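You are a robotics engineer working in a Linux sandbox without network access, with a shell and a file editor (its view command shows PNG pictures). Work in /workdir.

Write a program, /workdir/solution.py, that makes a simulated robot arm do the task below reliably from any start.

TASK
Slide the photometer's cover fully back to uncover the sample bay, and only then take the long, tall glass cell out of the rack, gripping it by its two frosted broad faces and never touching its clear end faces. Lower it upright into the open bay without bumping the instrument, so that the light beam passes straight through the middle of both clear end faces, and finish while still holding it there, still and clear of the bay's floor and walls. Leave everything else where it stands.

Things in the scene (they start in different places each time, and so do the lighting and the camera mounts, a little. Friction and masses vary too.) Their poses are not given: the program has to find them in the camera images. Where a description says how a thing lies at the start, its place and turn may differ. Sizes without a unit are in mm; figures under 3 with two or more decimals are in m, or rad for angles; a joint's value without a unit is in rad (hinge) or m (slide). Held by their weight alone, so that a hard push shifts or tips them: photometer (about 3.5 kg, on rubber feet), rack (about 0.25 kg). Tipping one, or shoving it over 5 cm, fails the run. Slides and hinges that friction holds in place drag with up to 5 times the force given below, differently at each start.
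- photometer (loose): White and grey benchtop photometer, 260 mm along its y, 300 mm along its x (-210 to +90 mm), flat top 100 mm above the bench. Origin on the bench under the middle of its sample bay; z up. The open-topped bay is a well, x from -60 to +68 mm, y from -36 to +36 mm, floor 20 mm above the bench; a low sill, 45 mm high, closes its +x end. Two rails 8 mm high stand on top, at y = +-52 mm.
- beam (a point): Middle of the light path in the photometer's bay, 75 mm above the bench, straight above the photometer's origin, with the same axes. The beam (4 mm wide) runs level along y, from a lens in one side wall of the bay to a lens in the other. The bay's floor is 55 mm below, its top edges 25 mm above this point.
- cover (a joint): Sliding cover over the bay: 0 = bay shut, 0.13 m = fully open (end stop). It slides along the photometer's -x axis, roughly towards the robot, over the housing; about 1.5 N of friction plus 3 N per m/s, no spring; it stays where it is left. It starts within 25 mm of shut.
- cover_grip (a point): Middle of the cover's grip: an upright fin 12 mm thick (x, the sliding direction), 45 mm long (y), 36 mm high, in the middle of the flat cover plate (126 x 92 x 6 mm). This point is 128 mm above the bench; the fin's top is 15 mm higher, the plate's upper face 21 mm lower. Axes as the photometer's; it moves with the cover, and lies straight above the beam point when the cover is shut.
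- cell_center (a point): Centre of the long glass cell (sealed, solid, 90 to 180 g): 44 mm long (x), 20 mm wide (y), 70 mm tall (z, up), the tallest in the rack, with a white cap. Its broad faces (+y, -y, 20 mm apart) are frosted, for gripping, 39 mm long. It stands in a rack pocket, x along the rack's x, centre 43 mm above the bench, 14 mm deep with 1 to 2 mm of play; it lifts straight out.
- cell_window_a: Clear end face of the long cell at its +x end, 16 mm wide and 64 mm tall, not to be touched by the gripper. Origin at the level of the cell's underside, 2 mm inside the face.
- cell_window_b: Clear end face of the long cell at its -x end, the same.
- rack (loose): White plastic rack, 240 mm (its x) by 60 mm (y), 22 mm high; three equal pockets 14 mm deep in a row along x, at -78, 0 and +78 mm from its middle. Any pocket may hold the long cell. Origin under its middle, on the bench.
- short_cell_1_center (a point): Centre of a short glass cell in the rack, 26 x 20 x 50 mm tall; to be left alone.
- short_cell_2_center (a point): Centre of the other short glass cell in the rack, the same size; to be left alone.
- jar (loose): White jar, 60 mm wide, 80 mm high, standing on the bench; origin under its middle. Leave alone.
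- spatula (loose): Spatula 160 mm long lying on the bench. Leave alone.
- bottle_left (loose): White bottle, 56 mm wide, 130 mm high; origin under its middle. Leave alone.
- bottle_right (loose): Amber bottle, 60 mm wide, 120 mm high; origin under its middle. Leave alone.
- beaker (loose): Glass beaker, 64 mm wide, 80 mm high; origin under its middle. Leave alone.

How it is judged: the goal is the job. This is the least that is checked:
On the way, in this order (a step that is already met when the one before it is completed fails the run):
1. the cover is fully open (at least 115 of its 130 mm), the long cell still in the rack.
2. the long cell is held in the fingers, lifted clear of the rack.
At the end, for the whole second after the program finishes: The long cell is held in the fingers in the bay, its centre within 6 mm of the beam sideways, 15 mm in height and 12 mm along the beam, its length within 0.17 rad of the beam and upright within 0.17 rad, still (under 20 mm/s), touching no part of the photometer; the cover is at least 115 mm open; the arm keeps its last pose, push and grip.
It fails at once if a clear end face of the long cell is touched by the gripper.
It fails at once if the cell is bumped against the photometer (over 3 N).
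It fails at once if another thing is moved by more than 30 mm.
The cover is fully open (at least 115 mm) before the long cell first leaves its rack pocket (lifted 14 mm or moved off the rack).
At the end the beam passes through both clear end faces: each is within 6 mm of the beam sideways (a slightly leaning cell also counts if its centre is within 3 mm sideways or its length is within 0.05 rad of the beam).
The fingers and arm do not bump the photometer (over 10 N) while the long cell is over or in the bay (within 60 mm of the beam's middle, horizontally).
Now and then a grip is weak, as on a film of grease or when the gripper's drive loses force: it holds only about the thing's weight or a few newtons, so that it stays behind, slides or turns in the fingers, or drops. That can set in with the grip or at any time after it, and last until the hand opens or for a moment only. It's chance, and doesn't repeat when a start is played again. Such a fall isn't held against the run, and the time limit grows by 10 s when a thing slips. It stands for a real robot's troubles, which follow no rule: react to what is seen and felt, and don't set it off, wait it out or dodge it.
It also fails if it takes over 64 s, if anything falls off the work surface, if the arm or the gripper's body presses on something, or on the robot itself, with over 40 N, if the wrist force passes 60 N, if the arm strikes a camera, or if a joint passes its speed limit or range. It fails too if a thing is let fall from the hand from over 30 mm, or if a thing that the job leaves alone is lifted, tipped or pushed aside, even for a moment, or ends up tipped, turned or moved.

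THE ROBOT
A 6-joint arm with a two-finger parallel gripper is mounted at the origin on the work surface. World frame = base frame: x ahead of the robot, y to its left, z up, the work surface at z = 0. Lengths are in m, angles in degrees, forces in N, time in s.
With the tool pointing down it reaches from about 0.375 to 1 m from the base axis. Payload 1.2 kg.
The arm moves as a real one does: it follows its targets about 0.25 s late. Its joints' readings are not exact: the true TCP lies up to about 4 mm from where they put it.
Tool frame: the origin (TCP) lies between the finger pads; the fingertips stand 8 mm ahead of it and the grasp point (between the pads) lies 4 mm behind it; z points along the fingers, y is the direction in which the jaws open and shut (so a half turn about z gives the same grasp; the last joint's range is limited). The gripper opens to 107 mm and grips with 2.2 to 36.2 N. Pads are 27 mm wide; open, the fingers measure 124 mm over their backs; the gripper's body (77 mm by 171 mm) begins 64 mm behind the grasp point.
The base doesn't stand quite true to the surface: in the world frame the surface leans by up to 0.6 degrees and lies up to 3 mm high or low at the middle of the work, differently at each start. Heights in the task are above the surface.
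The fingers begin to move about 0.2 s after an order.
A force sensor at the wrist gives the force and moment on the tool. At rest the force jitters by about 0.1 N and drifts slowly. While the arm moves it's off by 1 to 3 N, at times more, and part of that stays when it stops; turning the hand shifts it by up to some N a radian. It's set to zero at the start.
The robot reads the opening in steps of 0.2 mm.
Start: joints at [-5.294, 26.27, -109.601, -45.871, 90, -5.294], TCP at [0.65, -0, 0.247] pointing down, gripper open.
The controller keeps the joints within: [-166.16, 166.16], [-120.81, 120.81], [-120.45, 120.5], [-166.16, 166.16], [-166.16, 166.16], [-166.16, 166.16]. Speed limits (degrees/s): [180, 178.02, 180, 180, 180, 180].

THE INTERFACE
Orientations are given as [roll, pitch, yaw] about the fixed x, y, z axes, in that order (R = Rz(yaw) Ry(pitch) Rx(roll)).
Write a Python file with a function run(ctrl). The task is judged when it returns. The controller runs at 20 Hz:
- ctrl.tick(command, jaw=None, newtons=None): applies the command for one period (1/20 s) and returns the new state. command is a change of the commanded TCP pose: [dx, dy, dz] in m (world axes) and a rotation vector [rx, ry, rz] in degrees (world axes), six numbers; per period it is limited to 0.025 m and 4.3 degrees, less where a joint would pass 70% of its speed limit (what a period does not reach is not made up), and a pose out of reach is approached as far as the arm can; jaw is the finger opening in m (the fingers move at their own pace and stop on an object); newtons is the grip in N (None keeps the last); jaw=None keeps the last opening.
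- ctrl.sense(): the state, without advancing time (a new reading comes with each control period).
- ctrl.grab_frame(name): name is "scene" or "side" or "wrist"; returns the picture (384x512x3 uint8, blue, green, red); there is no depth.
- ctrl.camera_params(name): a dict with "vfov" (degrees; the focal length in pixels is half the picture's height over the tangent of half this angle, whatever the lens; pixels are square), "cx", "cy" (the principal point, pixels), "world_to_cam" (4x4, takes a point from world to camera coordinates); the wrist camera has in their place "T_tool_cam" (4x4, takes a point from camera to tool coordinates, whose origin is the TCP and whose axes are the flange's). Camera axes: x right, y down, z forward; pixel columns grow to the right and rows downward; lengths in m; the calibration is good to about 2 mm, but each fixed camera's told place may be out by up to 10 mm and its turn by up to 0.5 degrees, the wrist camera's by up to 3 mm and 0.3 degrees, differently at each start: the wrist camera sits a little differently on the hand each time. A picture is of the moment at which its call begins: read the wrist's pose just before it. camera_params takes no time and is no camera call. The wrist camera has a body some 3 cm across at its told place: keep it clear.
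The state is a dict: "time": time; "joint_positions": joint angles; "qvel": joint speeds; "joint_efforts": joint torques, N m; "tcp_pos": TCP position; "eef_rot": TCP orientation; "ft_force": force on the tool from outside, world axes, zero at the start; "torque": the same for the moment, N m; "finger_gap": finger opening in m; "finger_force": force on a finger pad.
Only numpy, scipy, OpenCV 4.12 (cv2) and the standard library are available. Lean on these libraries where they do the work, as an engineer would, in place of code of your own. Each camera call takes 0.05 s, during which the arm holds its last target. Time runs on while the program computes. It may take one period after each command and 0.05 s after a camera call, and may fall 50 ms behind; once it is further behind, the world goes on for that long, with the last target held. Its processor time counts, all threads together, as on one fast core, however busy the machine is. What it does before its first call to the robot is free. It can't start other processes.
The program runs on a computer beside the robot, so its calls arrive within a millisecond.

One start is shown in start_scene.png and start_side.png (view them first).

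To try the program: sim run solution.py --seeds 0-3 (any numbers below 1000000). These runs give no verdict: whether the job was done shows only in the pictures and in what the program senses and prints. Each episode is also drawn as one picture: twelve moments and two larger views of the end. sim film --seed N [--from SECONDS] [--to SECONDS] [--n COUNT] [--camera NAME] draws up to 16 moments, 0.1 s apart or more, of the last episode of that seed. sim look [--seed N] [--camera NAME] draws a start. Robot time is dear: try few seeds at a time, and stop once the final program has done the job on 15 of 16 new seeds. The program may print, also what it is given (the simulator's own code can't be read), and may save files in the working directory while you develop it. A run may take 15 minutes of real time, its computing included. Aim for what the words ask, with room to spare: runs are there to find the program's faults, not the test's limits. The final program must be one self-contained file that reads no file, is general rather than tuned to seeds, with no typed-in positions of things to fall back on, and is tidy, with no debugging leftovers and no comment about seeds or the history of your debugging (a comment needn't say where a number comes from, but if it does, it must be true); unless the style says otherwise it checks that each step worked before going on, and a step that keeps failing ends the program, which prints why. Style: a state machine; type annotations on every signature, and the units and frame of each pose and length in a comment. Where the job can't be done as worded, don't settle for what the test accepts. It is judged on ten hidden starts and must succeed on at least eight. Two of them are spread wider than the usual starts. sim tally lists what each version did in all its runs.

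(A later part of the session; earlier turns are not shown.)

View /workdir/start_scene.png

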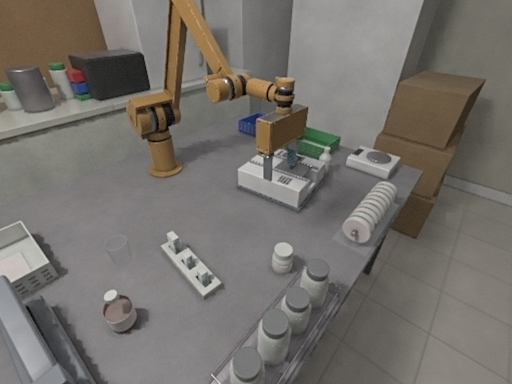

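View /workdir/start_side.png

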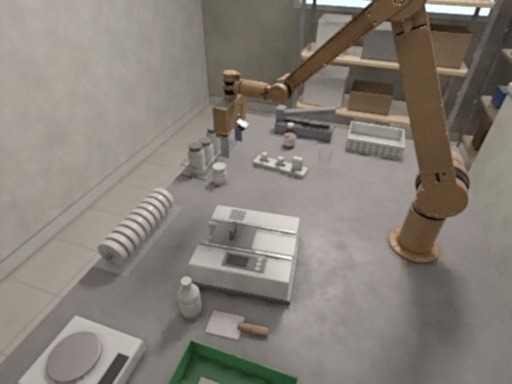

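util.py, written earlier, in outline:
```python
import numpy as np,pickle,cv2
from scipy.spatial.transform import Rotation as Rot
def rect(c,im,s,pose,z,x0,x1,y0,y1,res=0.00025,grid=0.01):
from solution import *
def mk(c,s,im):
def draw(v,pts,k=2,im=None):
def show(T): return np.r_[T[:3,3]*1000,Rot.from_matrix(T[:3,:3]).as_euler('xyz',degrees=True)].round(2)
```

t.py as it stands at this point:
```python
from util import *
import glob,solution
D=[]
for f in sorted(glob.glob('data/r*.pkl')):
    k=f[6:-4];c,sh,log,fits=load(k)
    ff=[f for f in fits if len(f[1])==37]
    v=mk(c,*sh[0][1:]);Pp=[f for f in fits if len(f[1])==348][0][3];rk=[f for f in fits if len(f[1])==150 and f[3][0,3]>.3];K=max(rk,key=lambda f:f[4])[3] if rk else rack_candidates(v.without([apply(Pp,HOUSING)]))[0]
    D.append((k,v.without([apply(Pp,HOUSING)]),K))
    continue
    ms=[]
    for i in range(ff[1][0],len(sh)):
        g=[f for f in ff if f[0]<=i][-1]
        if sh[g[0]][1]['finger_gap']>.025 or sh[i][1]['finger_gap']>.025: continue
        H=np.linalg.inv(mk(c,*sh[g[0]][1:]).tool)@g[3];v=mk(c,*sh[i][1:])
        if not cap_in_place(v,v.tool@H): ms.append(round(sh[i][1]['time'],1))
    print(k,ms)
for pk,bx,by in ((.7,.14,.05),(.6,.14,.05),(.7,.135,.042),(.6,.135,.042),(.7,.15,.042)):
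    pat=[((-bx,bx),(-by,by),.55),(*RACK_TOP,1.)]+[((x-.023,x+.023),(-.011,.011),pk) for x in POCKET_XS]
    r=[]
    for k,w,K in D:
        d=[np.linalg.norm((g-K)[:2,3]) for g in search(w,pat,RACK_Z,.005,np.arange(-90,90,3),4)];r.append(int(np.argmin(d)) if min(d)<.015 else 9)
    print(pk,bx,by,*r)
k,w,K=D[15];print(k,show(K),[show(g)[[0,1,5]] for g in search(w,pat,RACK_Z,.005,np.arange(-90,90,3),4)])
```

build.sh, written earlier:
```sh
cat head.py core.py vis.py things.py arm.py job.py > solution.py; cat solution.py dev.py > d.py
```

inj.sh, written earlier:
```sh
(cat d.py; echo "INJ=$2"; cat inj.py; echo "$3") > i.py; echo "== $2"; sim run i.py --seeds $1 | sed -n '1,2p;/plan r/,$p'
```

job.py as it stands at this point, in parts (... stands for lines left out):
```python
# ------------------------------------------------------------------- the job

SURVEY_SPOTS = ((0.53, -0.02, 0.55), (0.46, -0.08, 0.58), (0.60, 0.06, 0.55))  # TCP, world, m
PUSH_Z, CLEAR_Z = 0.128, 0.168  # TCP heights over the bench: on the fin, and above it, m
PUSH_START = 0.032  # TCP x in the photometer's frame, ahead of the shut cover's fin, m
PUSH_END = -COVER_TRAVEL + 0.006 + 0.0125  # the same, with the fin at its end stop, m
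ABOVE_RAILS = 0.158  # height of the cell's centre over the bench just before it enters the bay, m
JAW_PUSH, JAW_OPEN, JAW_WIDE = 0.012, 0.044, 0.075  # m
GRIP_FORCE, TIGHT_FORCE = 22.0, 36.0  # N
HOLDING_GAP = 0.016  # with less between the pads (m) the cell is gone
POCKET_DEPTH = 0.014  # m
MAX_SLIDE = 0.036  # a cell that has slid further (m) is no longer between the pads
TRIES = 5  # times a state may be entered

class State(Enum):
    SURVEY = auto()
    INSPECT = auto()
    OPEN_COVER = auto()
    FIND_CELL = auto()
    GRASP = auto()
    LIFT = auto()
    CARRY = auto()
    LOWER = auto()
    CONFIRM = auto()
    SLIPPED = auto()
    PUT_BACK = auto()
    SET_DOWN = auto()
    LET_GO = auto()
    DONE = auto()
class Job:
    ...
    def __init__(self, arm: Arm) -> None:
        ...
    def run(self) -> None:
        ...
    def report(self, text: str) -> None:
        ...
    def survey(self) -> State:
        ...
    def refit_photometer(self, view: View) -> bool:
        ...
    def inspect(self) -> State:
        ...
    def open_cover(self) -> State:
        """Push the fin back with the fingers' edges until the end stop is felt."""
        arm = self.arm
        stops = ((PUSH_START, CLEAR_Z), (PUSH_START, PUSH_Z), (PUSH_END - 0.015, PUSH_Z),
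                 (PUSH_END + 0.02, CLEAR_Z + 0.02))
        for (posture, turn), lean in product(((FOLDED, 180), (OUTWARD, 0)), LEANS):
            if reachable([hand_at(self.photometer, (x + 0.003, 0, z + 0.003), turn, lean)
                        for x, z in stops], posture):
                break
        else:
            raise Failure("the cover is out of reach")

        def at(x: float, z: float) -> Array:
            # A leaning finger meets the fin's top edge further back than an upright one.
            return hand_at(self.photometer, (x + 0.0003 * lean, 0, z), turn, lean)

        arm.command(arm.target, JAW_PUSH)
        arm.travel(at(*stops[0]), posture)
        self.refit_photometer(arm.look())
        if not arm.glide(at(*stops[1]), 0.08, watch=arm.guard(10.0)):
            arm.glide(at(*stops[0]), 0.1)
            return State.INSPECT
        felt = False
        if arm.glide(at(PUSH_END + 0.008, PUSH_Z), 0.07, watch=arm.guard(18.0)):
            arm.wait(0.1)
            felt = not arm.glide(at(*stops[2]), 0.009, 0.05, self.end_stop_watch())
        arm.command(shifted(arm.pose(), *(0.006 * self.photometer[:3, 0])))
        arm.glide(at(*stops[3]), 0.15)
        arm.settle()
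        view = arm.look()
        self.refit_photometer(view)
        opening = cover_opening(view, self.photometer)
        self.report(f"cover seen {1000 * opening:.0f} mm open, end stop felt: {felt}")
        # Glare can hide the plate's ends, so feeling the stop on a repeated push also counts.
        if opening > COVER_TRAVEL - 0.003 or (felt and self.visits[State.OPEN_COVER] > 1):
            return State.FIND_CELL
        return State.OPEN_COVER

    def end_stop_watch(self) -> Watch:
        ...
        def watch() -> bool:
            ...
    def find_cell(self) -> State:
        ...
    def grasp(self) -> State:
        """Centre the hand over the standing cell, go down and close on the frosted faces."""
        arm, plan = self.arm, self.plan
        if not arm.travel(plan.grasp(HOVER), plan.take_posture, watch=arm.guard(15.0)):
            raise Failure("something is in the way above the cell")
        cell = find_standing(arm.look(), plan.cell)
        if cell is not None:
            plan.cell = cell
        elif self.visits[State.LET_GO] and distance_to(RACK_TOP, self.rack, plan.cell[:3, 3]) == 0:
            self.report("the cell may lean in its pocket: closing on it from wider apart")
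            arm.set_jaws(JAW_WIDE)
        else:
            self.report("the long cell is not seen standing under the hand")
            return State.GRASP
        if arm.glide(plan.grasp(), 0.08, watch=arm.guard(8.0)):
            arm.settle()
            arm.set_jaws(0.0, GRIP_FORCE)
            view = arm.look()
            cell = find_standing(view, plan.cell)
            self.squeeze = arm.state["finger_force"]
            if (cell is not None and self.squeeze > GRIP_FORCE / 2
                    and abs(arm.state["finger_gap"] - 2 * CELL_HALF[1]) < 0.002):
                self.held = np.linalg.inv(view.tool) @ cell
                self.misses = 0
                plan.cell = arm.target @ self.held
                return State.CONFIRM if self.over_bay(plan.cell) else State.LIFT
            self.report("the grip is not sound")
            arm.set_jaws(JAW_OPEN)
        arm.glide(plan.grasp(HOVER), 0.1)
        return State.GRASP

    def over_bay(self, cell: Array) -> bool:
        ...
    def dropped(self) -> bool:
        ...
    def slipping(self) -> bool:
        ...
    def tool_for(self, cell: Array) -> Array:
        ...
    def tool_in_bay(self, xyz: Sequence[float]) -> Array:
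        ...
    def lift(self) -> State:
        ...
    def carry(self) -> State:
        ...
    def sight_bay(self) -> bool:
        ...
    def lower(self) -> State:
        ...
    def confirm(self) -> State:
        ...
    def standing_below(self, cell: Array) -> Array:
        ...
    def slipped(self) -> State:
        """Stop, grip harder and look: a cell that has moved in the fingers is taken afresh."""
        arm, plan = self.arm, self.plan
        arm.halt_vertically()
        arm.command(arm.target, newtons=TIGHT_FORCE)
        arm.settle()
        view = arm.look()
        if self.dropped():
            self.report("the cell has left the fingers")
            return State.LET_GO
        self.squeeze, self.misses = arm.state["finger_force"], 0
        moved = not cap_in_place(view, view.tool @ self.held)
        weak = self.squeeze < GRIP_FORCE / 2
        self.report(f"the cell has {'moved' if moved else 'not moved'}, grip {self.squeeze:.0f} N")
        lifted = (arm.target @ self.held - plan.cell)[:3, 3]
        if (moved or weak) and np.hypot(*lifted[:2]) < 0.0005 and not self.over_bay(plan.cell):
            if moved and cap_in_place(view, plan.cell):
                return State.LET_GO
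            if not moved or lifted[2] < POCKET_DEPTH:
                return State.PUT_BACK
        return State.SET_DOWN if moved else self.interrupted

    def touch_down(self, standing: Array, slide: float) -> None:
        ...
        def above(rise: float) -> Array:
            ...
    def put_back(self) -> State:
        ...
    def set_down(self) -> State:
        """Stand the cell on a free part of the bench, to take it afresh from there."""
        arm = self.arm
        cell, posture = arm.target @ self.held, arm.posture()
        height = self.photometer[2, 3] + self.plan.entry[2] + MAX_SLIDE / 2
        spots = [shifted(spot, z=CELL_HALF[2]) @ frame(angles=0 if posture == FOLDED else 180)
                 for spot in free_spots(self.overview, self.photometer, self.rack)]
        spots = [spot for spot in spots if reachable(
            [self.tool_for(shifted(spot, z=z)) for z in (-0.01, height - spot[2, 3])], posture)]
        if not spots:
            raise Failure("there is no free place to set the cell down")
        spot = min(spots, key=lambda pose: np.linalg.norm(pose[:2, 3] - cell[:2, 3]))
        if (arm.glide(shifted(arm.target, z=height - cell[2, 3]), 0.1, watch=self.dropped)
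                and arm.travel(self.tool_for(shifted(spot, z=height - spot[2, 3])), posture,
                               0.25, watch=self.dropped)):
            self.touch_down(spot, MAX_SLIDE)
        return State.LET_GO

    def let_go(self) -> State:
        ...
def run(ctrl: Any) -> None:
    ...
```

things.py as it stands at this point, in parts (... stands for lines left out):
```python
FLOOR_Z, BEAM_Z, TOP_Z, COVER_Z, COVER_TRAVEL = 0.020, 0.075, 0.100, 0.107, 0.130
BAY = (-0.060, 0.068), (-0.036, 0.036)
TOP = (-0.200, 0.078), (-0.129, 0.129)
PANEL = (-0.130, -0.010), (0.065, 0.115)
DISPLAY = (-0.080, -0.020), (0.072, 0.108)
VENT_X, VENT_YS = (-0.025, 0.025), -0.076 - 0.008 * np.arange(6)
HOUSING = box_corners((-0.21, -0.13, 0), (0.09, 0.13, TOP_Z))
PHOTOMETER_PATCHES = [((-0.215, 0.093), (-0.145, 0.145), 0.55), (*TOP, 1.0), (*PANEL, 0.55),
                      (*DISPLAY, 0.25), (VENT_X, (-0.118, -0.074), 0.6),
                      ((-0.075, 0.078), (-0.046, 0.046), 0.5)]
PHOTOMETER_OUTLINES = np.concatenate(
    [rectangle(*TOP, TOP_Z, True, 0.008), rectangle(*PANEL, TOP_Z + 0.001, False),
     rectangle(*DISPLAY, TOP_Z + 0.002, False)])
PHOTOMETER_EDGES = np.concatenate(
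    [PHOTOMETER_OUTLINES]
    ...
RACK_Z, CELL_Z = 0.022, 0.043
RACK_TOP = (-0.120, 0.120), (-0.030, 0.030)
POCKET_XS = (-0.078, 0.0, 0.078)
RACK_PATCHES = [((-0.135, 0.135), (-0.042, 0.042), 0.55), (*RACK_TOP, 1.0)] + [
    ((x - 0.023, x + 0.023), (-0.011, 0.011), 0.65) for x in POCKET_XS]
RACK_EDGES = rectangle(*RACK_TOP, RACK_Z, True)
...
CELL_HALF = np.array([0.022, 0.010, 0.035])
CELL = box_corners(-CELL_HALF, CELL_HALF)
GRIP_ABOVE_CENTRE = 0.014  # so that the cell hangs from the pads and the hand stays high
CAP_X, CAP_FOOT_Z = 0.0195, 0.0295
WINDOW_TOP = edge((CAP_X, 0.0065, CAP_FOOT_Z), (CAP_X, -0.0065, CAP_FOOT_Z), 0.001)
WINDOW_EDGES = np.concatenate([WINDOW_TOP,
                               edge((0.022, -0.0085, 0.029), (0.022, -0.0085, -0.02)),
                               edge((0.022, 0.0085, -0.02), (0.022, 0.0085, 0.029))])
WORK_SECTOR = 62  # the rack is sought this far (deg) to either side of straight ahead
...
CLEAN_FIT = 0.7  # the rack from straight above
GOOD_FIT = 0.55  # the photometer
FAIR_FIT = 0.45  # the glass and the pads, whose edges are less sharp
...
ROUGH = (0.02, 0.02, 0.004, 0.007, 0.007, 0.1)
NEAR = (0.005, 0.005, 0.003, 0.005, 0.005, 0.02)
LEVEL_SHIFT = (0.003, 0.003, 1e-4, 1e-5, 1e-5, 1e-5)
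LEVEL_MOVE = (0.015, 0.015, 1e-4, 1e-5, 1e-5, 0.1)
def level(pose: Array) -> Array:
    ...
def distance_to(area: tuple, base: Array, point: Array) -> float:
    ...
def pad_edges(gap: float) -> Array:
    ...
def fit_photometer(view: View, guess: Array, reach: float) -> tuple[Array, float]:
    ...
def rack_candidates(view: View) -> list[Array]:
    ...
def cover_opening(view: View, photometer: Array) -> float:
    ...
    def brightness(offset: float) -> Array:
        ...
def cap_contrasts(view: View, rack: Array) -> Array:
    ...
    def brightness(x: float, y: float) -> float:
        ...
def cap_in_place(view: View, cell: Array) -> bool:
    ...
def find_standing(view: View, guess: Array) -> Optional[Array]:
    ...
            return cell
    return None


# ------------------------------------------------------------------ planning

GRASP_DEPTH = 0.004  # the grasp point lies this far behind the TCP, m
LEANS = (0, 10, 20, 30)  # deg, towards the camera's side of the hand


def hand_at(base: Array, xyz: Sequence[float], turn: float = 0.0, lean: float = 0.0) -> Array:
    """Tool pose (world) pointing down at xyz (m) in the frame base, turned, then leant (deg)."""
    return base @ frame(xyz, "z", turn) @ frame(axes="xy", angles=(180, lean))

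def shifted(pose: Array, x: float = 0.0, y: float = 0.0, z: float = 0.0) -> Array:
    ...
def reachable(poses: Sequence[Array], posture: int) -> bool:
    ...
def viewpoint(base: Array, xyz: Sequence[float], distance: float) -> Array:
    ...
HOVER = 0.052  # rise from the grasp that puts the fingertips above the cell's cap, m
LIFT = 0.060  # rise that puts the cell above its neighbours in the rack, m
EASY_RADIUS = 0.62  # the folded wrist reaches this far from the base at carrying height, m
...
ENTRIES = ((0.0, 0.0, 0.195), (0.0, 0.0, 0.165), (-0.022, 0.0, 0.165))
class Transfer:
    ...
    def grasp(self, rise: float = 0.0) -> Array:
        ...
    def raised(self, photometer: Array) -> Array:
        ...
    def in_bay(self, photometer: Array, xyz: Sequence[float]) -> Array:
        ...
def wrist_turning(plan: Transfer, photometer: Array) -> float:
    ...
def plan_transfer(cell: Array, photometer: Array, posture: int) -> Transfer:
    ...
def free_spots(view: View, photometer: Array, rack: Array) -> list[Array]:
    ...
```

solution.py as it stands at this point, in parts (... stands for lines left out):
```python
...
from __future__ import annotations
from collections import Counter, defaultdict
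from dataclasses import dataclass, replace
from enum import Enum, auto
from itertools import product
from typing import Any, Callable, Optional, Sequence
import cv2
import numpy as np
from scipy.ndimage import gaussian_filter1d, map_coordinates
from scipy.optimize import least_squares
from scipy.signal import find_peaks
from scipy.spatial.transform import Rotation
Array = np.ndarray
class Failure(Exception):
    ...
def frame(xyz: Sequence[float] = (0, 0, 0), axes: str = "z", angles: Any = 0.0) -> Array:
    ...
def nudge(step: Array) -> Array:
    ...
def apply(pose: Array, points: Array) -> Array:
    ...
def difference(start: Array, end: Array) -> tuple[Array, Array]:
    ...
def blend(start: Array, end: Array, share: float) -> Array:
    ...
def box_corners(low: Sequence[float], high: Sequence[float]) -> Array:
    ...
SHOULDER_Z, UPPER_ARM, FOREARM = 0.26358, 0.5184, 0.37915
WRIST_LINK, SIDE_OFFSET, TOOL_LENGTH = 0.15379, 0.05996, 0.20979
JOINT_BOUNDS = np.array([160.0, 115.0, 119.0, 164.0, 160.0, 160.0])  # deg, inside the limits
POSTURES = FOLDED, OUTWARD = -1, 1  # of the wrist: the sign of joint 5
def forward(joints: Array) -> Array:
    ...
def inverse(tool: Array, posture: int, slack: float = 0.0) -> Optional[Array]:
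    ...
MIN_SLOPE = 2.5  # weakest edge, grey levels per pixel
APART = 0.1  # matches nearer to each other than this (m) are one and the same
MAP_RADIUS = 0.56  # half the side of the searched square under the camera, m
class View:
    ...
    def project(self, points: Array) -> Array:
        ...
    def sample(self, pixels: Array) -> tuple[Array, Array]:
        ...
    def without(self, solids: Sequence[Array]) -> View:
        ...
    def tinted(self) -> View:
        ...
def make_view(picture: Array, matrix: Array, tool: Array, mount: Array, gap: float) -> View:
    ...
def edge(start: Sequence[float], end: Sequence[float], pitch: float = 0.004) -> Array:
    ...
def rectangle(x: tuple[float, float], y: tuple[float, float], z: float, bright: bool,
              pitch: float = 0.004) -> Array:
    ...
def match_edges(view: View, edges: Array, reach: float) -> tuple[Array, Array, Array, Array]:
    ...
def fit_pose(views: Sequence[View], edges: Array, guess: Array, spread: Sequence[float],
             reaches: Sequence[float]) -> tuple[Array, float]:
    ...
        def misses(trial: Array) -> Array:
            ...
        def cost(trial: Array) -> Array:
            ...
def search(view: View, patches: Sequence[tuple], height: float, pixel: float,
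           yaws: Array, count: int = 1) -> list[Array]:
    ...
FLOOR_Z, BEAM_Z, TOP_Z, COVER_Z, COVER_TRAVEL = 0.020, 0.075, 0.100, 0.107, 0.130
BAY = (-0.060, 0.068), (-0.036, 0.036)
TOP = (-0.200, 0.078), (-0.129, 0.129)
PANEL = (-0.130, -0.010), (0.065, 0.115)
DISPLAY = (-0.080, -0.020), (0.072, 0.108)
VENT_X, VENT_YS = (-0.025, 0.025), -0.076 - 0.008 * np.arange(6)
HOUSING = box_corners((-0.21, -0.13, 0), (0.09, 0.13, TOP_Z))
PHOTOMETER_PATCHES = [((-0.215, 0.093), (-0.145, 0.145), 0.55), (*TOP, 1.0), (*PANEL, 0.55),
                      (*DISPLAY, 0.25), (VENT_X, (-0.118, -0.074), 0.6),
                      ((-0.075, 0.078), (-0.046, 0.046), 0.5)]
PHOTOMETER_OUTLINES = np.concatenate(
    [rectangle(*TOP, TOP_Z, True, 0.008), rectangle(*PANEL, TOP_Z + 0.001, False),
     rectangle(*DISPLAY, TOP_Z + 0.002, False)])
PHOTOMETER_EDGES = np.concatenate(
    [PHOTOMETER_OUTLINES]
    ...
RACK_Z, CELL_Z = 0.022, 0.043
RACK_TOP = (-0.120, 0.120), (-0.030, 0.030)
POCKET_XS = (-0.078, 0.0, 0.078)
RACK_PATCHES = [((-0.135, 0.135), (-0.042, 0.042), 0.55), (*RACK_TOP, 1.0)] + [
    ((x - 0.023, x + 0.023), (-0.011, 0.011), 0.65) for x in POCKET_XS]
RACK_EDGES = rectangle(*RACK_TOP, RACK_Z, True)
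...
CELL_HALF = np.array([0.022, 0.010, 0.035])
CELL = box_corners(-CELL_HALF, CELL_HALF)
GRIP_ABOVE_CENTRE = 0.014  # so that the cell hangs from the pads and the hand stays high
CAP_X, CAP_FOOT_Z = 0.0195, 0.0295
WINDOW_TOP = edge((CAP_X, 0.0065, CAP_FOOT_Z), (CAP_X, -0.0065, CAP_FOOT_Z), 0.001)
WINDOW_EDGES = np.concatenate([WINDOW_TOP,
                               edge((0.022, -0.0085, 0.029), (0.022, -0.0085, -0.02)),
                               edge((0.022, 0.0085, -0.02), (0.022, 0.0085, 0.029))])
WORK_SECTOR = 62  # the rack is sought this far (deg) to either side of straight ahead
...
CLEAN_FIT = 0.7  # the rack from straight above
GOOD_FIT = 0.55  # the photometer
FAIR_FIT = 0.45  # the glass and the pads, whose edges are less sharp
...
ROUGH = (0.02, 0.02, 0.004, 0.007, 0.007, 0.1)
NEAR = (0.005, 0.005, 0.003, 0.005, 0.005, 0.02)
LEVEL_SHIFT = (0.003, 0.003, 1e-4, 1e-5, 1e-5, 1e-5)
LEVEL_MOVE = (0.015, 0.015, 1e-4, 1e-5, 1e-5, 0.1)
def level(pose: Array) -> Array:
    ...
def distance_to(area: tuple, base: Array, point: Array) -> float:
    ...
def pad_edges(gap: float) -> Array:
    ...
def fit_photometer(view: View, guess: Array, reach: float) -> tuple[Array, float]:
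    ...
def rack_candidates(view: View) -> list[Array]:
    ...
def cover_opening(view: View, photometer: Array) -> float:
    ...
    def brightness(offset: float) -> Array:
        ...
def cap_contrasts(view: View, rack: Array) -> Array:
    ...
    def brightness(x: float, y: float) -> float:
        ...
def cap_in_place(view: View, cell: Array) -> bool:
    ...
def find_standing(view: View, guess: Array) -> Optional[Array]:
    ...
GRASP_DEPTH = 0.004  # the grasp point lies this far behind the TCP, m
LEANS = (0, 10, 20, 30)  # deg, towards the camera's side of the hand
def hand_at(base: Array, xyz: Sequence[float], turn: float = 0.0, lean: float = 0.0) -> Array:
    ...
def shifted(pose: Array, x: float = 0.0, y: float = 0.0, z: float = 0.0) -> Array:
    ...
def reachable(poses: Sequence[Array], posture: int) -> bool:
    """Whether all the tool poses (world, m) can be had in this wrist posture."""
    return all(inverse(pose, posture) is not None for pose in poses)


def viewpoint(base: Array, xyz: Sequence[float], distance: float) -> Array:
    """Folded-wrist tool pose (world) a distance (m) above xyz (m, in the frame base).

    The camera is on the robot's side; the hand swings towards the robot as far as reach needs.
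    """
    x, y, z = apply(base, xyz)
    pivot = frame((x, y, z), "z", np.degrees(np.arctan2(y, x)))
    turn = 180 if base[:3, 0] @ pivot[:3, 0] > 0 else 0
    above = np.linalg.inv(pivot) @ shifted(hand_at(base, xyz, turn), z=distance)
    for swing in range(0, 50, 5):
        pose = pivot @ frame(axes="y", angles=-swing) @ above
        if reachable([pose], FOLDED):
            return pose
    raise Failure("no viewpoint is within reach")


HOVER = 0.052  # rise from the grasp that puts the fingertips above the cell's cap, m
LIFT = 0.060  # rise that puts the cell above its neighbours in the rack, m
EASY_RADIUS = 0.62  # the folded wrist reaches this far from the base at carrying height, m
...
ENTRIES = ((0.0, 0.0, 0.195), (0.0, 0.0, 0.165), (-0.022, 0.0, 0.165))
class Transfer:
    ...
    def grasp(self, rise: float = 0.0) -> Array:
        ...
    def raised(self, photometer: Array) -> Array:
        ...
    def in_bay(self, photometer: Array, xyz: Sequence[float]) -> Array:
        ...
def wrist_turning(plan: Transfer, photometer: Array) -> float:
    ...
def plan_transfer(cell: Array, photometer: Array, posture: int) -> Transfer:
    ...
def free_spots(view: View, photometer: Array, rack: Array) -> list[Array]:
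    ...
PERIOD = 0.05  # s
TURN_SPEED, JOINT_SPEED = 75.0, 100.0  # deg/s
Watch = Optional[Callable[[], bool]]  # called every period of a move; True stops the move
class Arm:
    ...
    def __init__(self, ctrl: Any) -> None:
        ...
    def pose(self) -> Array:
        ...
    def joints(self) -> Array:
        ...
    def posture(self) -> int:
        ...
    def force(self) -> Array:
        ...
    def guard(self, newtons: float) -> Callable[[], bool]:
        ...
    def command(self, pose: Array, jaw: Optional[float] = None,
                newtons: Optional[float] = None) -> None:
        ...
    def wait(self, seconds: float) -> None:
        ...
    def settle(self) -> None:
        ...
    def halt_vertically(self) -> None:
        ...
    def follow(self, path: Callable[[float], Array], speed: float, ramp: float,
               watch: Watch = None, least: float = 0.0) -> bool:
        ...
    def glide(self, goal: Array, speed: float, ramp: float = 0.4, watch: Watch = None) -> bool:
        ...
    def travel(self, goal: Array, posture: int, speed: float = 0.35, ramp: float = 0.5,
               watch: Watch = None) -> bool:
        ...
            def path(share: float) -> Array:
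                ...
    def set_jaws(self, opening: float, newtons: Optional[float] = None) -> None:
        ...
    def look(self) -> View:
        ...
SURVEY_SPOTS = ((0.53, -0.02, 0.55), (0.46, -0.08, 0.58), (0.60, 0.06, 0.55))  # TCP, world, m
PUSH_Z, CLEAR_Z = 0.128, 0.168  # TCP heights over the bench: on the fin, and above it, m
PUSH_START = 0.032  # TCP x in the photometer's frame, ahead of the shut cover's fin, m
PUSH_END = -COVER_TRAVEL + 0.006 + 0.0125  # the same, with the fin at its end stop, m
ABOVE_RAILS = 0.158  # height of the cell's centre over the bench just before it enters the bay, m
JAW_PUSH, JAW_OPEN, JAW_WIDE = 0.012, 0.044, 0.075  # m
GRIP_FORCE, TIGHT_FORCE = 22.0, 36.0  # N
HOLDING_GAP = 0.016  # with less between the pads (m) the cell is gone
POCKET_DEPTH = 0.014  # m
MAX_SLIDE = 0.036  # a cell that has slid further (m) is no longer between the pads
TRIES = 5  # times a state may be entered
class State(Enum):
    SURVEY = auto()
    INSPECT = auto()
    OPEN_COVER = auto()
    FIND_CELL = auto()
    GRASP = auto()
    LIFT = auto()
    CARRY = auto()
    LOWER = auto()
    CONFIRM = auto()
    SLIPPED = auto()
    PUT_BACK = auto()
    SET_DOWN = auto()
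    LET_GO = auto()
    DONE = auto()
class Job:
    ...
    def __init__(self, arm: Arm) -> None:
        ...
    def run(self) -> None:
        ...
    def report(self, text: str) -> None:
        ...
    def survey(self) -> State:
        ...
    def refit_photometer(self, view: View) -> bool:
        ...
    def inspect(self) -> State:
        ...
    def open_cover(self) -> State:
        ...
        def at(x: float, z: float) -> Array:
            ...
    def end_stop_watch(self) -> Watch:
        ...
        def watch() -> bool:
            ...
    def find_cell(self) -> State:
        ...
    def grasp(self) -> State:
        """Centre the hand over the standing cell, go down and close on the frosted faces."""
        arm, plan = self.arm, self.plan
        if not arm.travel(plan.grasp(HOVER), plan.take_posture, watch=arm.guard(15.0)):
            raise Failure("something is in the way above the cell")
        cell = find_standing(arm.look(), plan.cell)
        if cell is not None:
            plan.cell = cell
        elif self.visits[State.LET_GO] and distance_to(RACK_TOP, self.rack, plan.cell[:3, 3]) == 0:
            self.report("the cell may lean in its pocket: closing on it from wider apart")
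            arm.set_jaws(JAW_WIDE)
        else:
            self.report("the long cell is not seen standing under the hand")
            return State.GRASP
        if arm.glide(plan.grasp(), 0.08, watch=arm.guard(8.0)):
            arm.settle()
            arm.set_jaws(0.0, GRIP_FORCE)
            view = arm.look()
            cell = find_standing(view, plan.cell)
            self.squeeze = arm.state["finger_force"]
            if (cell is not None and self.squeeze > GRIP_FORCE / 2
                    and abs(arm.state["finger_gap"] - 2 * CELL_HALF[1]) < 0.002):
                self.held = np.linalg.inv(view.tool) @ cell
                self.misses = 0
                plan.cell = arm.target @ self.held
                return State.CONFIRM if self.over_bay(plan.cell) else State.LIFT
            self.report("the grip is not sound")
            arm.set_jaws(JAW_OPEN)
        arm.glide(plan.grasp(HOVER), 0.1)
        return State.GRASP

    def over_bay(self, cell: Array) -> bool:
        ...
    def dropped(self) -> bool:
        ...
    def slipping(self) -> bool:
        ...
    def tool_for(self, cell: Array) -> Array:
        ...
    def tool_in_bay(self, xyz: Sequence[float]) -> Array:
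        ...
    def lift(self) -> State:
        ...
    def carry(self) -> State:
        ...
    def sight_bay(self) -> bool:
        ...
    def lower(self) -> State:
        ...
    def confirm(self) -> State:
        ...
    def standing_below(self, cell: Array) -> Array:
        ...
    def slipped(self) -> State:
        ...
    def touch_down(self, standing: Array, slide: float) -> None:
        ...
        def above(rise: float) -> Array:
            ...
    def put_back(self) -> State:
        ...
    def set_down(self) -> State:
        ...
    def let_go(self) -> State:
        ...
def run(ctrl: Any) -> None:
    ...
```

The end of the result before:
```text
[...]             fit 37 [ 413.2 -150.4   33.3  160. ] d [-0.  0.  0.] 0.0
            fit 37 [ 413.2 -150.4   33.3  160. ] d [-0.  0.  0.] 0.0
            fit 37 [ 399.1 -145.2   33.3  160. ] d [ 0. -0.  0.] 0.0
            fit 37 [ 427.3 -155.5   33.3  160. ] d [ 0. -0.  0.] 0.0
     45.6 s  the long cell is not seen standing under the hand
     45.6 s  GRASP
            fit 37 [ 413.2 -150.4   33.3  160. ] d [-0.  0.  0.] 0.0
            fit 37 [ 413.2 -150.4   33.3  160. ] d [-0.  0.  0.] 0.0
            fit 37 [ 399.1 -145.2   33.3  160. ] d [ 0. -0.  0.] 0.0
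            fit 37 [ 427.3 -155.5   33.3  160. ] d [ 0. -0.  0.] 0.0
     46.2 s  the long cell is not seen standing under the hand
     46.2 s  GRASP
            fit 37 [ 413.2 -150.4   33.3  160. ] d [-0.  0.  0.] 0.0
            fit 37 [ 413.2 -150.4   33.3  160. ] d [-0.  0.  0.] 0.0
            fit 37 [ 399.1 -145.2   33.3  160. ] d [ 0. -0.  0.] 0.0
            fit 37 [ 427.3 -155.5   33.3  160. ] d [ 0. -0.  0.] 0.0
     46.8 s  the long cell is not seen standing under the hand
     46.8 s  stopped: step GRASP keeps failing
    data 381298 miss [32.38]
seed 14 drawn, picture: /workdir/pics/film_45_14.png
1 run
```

```bash
cd /workdir; cat > t.py <<'E'
from util import *
c,sh,log,fits=load(359342)
for s in log:
    if 23.3<s['time']<26.1: print(round(s['time'],2),(s['tcp_pos']*1000).round(1),round(s['finger_gap'],4),round(s['finger_force'],1),s['ft_force'].round(1))
o=[]
for t in (22,23.5,23.9,24.5,25,25.3,25.5,25.89):
    i=int(np.argmin([abs(s[1]['time']-t) for s in sh]));o.append(cv2.resize(sh[i][2][160:330,215:285],None,fx=3,fy=3))
c,sh,log,fits=load(345604)
cv2.imwrite('m.png',np.hstack(o));cv2.imwrite('m2.png',cv2.resize(sh[-1][2],None,fx=2,fy=2))
E
python3 t.py
```

View /workdir/m.png

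View /workdir/m2.png

```text
23.39 [ 501.5 -254.4   87.8] 0.02 22.0 [ 0.5  0.4 -1.1]
23.49 [ 501.5 -254.4   94.4] 0.02 22.0 [ 0.3  0.  -1.2]
23.59 [ 501.5 -254.4  100.9] 0.02 22.0 [ 0.7  0.2 -1.3]
23.69 [ 501.5 -254.4  106.7] 0.02 22.0 [ 1.1 -0.2 -1. ]
23.79 [ 501.5 -254.4  110.9] 0.02 7.4 [ 0.4  0.1 -0.5]
23.84 [ 501.5 -254.4  112.3] 0.02 22.0 [ 0.5  0.2 -0.8]
23.89 [ 501.5 -254.4  113.2] 0.0198 36.0 [ 0.4  0.4 -0.5]
23.94 [ 501.5 -254.4  113.3] 0.0198 36.0 [ 0.6  0.4 -0.9]
24.04 [ 501.5 -254.4  113.3] 0.0198 36.0 [ 0.6  0.3 -0.9]
24.14 [ 501.5 -254.4  113.1] 0.0198 36.0 [ 0.4  0.3 -0.9]
24.24 [ 501.5 -254.4  113. ] 0.0198 36.0 [ 0.5  0.3 -0.9]
24.34 [ 501.5 -254.4  113. ] 0.0198 36.0 [ 0.6  0.3 -1.1]
24.44 [ 501.2 -254.2  113.3] 0.0198 36.0 [ 0.5  0.3 -1.1]
24.54 [ 501.2 -254.2  114.2] 0.0198 36.0 [ 0.5  0.4 -1. ]
24.64 [ 501.2 -254.3  115.6] 0.0198 36.0 [ 0.7  0.2 -0.5]
24.74 [ 501.2 -254.3  118.4] 0.0198 36.0 [ 0.5  0.5 -0.4]
24.84 [ 501.3 -254.3  123.6] 0.0198 36.0 [ 0.1  1.  -0.9]
24.94 [ 501.4 -254.3  131.8] 0.0198 36.0 [ 0.2  0.9 -1.8]
25.04 [ 501.5 -254.4  142.2] 0.0198 36.0 [ 0.2  0.2 -1.5]
25.14 [ 501.6 -254.5  153.9] 0.0198 36.0 [ 0.5  0.6 -0.9]
25.24 [ 501.6 -254.5  166.1] 0.0198 36.0 [ 0.1  0.9 -1.3]
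25.34 [ 501.7 -254.5  177.8] 0.0198 36.0 [ 1.3 -0.3 -0.9]
25.44 [ 501.6 -254.5  188. ] 0.0198 36.0 [ 0.2 -0.5 -0.9]
25.54 [ 501.6 -254.5  195.6] 0.0198 36.0 [-0.   0.6  0.1]
25.64 [ 501.5 -254.4  200.4] 0.0198 36.0 [ 0.7  0.6 -0.3]
25.74 [ 501.4 -254.4  202.9] 0.0198 36.0 [ 0.4  0.3 -1.1]
25.79 [ 501.4 -254.4  203.4] 0.0198 36.0 [ 0.4  0.5 -0.6]
25.84 [ 501.4 -254.3  203.4] 0.0198 36.0 [ 0.4  0.4 -1. ]
25.89 [ 501.5 -254.3  203.4] 0.0198 36.0 [ 0.2  0.5 -1. ]
25.99 [ 501.8 -254.2  203. ] 0.0198 36.0 [ 0.4  0.3 -1. ]
26.04 [ 501.8 -254.1  202.7] 0.0198 36.0 [ 0.3  0.4 -1.1]
26.09 [ 501.8 -254.   202.4] 0.0198 36.0 [ 0.6  0.5 -1.1]
```

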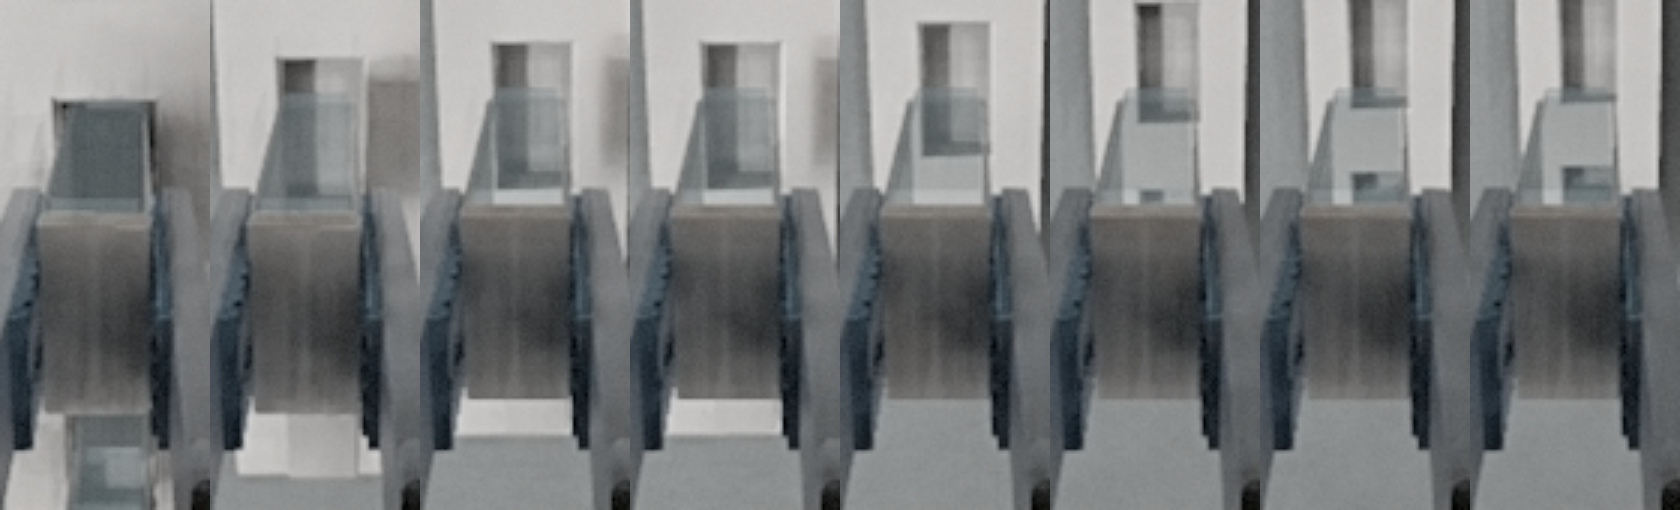

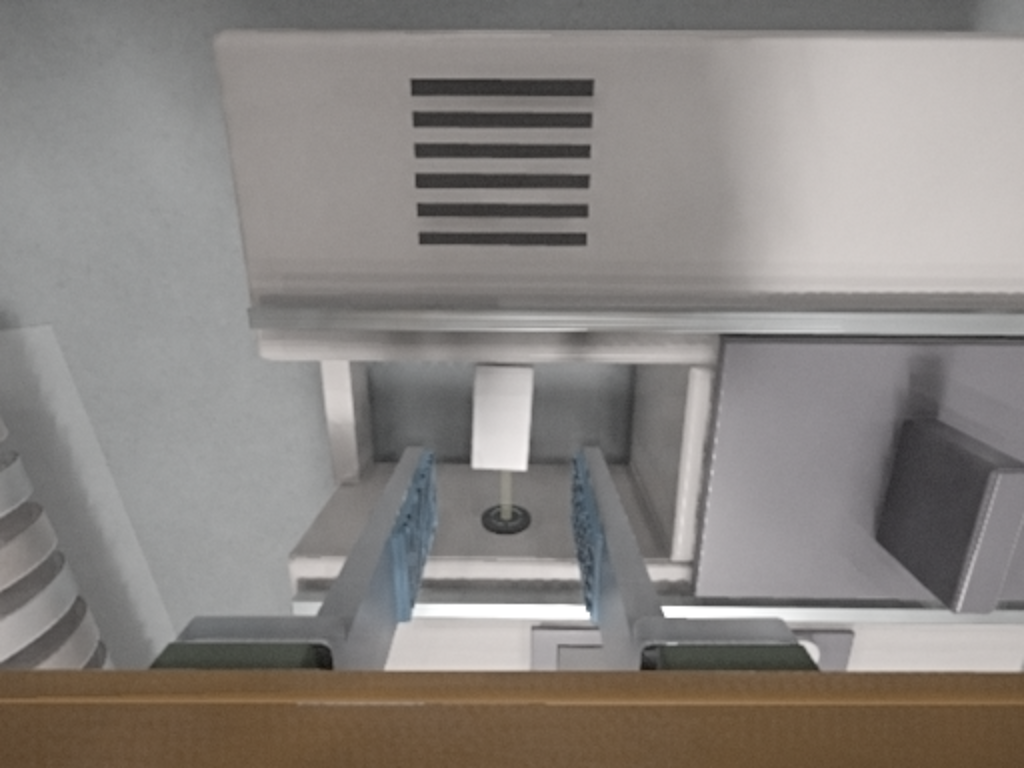

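```bash
cd /workdir; python3 - <<'E'
s=open('job.py').read()
s=s.replace('''        lifted = (arm.target @ self.held - plan.cell)[:3, 3]
''','''        cell = arm.target @ self.held
        if moved and weak and (cell - self.standing_below(cell))[2, 3] < MAX_SLIDE:
            return State.LET_GO  # it has slid down until it stands, still between the pads
        lifted = (cell - plan.cell)[:3, 3]
''')
a=s.index("        if (arm.glide(shifted(arm.target, z=height");b=s.index("            self.touch_down(spot")
s=s[:a]+'''        start = self.tool_in_bay(self.plan.entry) if self.over_bay(cell) else arm.target
        start = shifted(start, z=height - (start @ self.held)[2, 3])
        end = self.tool_for(shifted(spot, z=height - spot[2, 3]))
        if (arm.glide(start, 0.1, watch=self.dropped)
                and arm.travel(end, posture, 0.25, watch=self.dropped)):
'''+s[b:]
s=s.replace("product(((FOLDED, 180), (OUTWARD, 0)), LEANS)","product(((FOLDED, 180), (OUTWARD, 0)), PUSH_LEANS)").replace("0.0003 * lean","0.0003 * abs(lean)").replace("A leaning finger meets the fin's top edge further back than an upright one.","A leaning finger meets the fin sooner than an upright one.")
s=s.replace("JAW_PUSH, JAW_OPEN,","PUSH_LEANS = (0, 10, 20, 30, -10, -20)  # deg, tried in this order\nJAW_PUSH, JAW_OPEN,",1)
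open('job.py','w').write(s)
s=open('things.py').read()
s=s.replace("LEANS = (0, 10, 20, 30)  # deg, towards the camera's side of the hand","GRASP_LEANS = (0, 10, 20)  # deg, towards the camera's side of the hand").replace("LEANS[:3]","GRASP_LEANS")
open('things.py','w').write(s)
E
sh build.sh; cat > t.py <<'E'
from util import *
import time
rng=np.random.default_rng(1);C=Counter();worst={};tm=0
HAND=np.r_[box_corners((-.014,-.062,-.07),(.014,.062,.008)),box_corners((-.04,-.086,-.16),(.04,.086,-.068)),[(.1,0,-.15)]]
def path(a,pa,b,pb,name,extra=None):
    s,e=inverse(a,pa,9),inverse(b,pb,1);lift=np.array([0,-12.*(pa!=pb),0,0,0,0])
    z=min(apply(forward(s+u*(e-s)+np.sin(np.pi*u)*lift),HAND if extra is None else extra)[:,2].min() for u in np.linspace(0,1,25))
    ends=min(apply(T,HAND if extra is None else extra)[:,2].min() for T in (a,b))
    worst.setdefault(name+str(pa!=pb),[]).append((z,z-ends))
for n in range(250):
    P=frame((rng.uniform(.43,.74),rng.uniform(.03,.36),0),'z',rng.uniform(-30,30));K=frame((rng.uniform(.36,.66),rng.uniform(-.45,-.08),0),'z',rng.uniform(-55,55))
    try:
        st='view';V=viewpoint(P,(-.02,0,.1),.15);path(hand_at(np.eye(4),SURVEY_SPOTS[0]),1,V,-1,'flip')
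        stops = ((PUSH_START, CLEAR_Z), (PUSH_START, PUSH_Z), (PUSH_END - 0.015, PUSH_Z),(PUSH_END + 0.02, CLEAR_Z + 0.02));st='cover'
        for (po,turn),lean in product(((FOLDED,180),(OUTWARD,0)),PUSH_LEANS):
            if reachable([hand_at(P,(x+.003,0,z+.003),turn,lean) for x,z in stops],po):break
        else: raise Failure
        C['cover',po,lean]+=1;path(V,-1,hand_at(P,(PUSH_START,0,CLEAR_Z),turn,lean),po,'tocover')
        st='rackview';o=np.sign(K[:2,0]@K[:2,3]);viewpoint(K,(o*.06,-o*.17,.022),.21);A=viewpoint(K,(o*.06,o*.17,.022),.21);B=viewpoint(K,(o*.03,0,.022),.18)
        path(hand_at(P,(stops[3][0],0,stops[3][1]),turn,lean),po,A,-1,'torack');path(A,-1,B,-1,'ab')
        st='plan';t=time.time();p=plan_transfer(K@frame((rng.choice(POCKET_XS),0,.043)),P,-1);tm=max(tm,time.time()-t)
        C[p.take_posture,p.bay_posture,round(np.degrees(np.arcsin(p.grip[0,2])))]+=1
        path(B,-1,p.grasp(HOVER),p.take_posture,'hover');path(p.raised(P)@p.grip,p.take_posture,p.in_bay(P,p.entry)@p.grip,p.bay_posture,f'carry{p.entry[2]}',apply(np.linalg.inv(p.grip),CELL))
    except Failure: C['fail',st]+=1;print(st,show(P)[[0,1,5]],show(K)[[0,1,5]])
print(C,tm)
for k,v in worst.items():print(k,len(v),np.min(v,0))
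E
python3 t.py
```

```text
rackview [538.92 156.8  -15.8 ] [ 370.52 -165.02   49.54]
rackview [463.79 342.16  10.47] [ 378.75 -140.15   51.91]
rackview [465.46 216.61  26.25] [ 365.63 -129.7    50.87]
Counter({(-1, -1, 0): 161, ('cover', -1, 0): 148, ('cover', -1, 10): 55, (-1, -1, -10): 34, ('cover', -1, 20): 32, (-1, -1, -20): 20, (-1, 1, 0): 16, ('cover', -1, 30): 14, (1, 1, 0): 12, (1, 1, -10): 3, ('fail', 'rackview'): 3, (1, 1, -20): 1, ('cover', 1, 0): 1}) 0.10088443756103516
flipTrue 250 [ 0.2223 -0.0013]
tocoverFalse 249 [ 0.1541 -0.    ]
torackFalse 246 [ 0.172  -0.0021]
abFalse 247 [ 0.1722 -0.0007]
hoverFalse 231 [ 0.0929 -0.    ]
carry0.195False 185 [ 0.1539 -0.0061]
carry0.165False 46 [ 0.1278 -0.0022]
carry0.195True 16 [ 0.152 -0.008]
hoverTrue 16 [ 0.0909 -0.0061]
tocoverTrue 1 [ 0.1599 -0.0001]
torackTrue 1 [ 0.174 -0.006]
```

```bash
cd /workdir; python3 - <<'E'
s=open('things.py').read()
s=s.replace("for swing in range(0, 50, 5):","for swing in (*range(0, 50, 5), -10, -20, -30):").replace("the hand swings towards the robot as far as reach needs.","the hand swings in or out as far as reach needs.")
open('things.py','w').write(s)
s=open('job.py').read()
s=s.replace('''        if not arm.travel(plan.grasp(HOVER)''','''        if plan.take_posture != arm.posture():
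            arm.travel(plan.raised(self.photometer) @ plan.grip, plan.take_posture)
        if not arm.travel(plan.grasp(HOVER)''')
open('job.py','w').write(s)
E
sh build.sh; python3 t.py | head -3; (cat solution.py; cat <<'E'
def run(ctrl):
    np.set_printoptions(precision=2,suppress=True)
    a=Arm(ctrl);JOINT_BOUNDS[3]=165
    a.travel(forward([-15,40,-67,164,-90,-60]),FOLDED)
    for j5 in (-112,-68):
        s=a.joints();e=np.array([-15,40,-67,164,j5,-100.])
        a.follow(lambda u:forward(s+u*(e-s)),.08,.3);a.settle();print(a.joints(),a.state['joint_efforts'])
E
) > sc.py; sim run sc.py --seeds 0; sh inj.sh 14 "('LOWER',2.4,999)"; sh inj.sh 15 "('LIFT',0,999)" "GRASP_LEANS=(20,)"
```

```text
Counter({(-1, -1, 0): 165, ('cover', -1, 0): 146, ('cover', -1, 10): 54, (-1, -1, -10): 31, ('cover', -1, 20): 31, (-1, 1, 0): 21, ('cover', -1, 30): 17, (1, 1, 0): 14, (-1, -1, -20): 13, (1, 1, -20): 3, (1, 1, -10): 2, ('cover', 1, 0): 2, (1, -1, 0): 1}) 0.09491872787475586
flipTrue 250 [ 0.2225 -0.0016]
tocoverFalse 248 [ 0.1541 -0.    ]
seed 0: ran (11.45 s)
  peaks (forces smoothed over 0.04 s; joint_speed as a share of its limit): {'wrist_N': 0.24, 'joint_speed': 0.31}
  printed:
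    [ -14.98   40.03  -66.91  164.04 -111.97  -99.94] [ -1.19 -24.75   5.99   1.72  -0.4   -0.09]
    [-14.98  40.03 -66.92 164.04 -68.02 -99.98] [ -0.45 -25.93   5.99   2.     0.39  -0.08]
seed 0 drawn, picture: /workdir/pics/film_46_0.png
1 run
== ('LOWER',2.4,999)
seed 14: ran (40.52 s, 0.62 s of it while the program computed)
  peaks (forces smoothed over 0.04 s; joint_speed as a share of its limit): {'wrist_N': 10.43, 'joint_speed': 0.32}
            plan r 0.653 0.529 lean 0.0 -1 -1 -90 (0.0, 0.0, 0.195)
     19.9 s  GRASP
            fit 37 [ 632.5 -156.9   41.4 -162.9] d [ 1.  -1.6  0. ] 0.97
            fit 37 [ 632.7 -157.6   41.4 -162.9] d [ 0.   0.7 -0. ] 0.92
     23.3 s  LIFT
     26.3 s  CARRY
            fit 348 [520.8  99.2  -4.   13.2] d [ 1.2  0.  -0.4] 0.74
     29.7 s  LOWER
       INJECT 32.2083
     32.6 s  SLIPPED
     32.8 s  the cell has moved, grip 0 N
     32.8 s  LET_GO
     34.6 s  GRASP
            fit 37 [519.9  99.4  51.  -76.8] d [-0.4 -0.7  0. ] 0.43
            fit 37 [519.7 105.5  51.  -77.7] d [-6.3  0.5  0. ] 0.97
            fit 37 [520.2 105.7  51.  -77.7] d [-0.1  0.5  0. ] 0.97
     37.3 s  CONFIRM
            fit 348 [519.4  99.4  -2.6  13. ] d [-1.4  0.5  1.4] 0.84
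     37.4 s  cell off the beam's middle by [  2.2   5.9 -21.4] mm (sideways, along, up) and 0.7 deg
     38.5 s  CONFIRM
            fit 348 [519.4  99.5  -2.4  13. ] d [0.1 0.  0.1] 0.88
     38.9 s  cell off the beam's middle by [-0.1  0.1 -0.5] mm (sideways, along, up) and 0.0 deg
     38.9 s  done: the cell is held in the beam
    data 381298 miss [32.76]
seed 14 drawn, picture: /workdir/pics/film_47_14.png
1 run
== ('LIFT',0,999)
seed 15: ran (56.3 s, 0.5 s of it while the program computed)
  peaks (forces smoothed over 0.04 s; joint_speed as a share of its limit): {'wrist_N': 11.51, 'joint_speed': 0.42}
            plan r 0.648 0.65 lean -20.0 -1 -1 -90 (0.0, 0.0, 0.195)
     20.4 s  GRASP
            fit 37 [ 574.8 -295.5   36.5 -162.6] d [ 2.3 -0.7 -0. ] 0.89
            fit 37 [ 575.1 -295.5   36.5 -162.6] d [-0.3  0.1  0. ] 0.7
     24.0 s  LIFT
       INJECT 23.9917
     24.4 s  SLIPPED
     24.5 s  the cell has moved, grip 0 N
     24.5 s  LET_GO
            plan r 0.646 0.65 lean -20.0 -1 -1 -90 (0.0, 0.0, 0.195)
     26.6 s  GRASP
            fit 37 [ 574.8 -296.1   36.5 -162.6] d [0.1 0.6 0. ] 0.86
            fit 37 [ 575.2 -296.4   36.5 -162.6] d [-0.3  0.4  0. ] 0.76
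     29.1 s  LIFT
     31.5 s  SLIPPED
     32.2 s  the cell has moved, grip 36 N
     32.2 s  SET_DOWN
     40.0 s  LET_GO
            plan r 0.53 0.65 lean -20.0 -1 -1 -90 (0.0, 0.0, 0.195)
     42.0 s  GRASP
            fit 37 [ 498.1 -181.7   28.5  160. ] d [-0.1  0.4  0. ] 0.81
            fit 37 [ 498.2 -182.6   28.5  160. ] d [-0.4  0.8  0. ] 0.65
     44.6 s  LIFT
     47.6 s  CARRY
            fit 348 [583.3 289.2  -2.5 -15. ] d [0.3 0.6 0.1] 0.84
     51.3 s  LOWER
     54.2 s  CONFIRM
            fit 348 [582.  288.6  -2.8 -15.2] d [-1.1 -0.9 -0.3] 0.79
     54.6 s  cell off the beam's middle by [1.1 1.  0.8] mm (sideways, along, up) and 0.2 deg
     54.6 s  done: the cell is held in the beam
    data 385044 miss [24.54, 31.29, 31.39, 31.49, 32.24]
seed 15 drawn, picture: /workdir/pics/film_48_15.png
1 run
```

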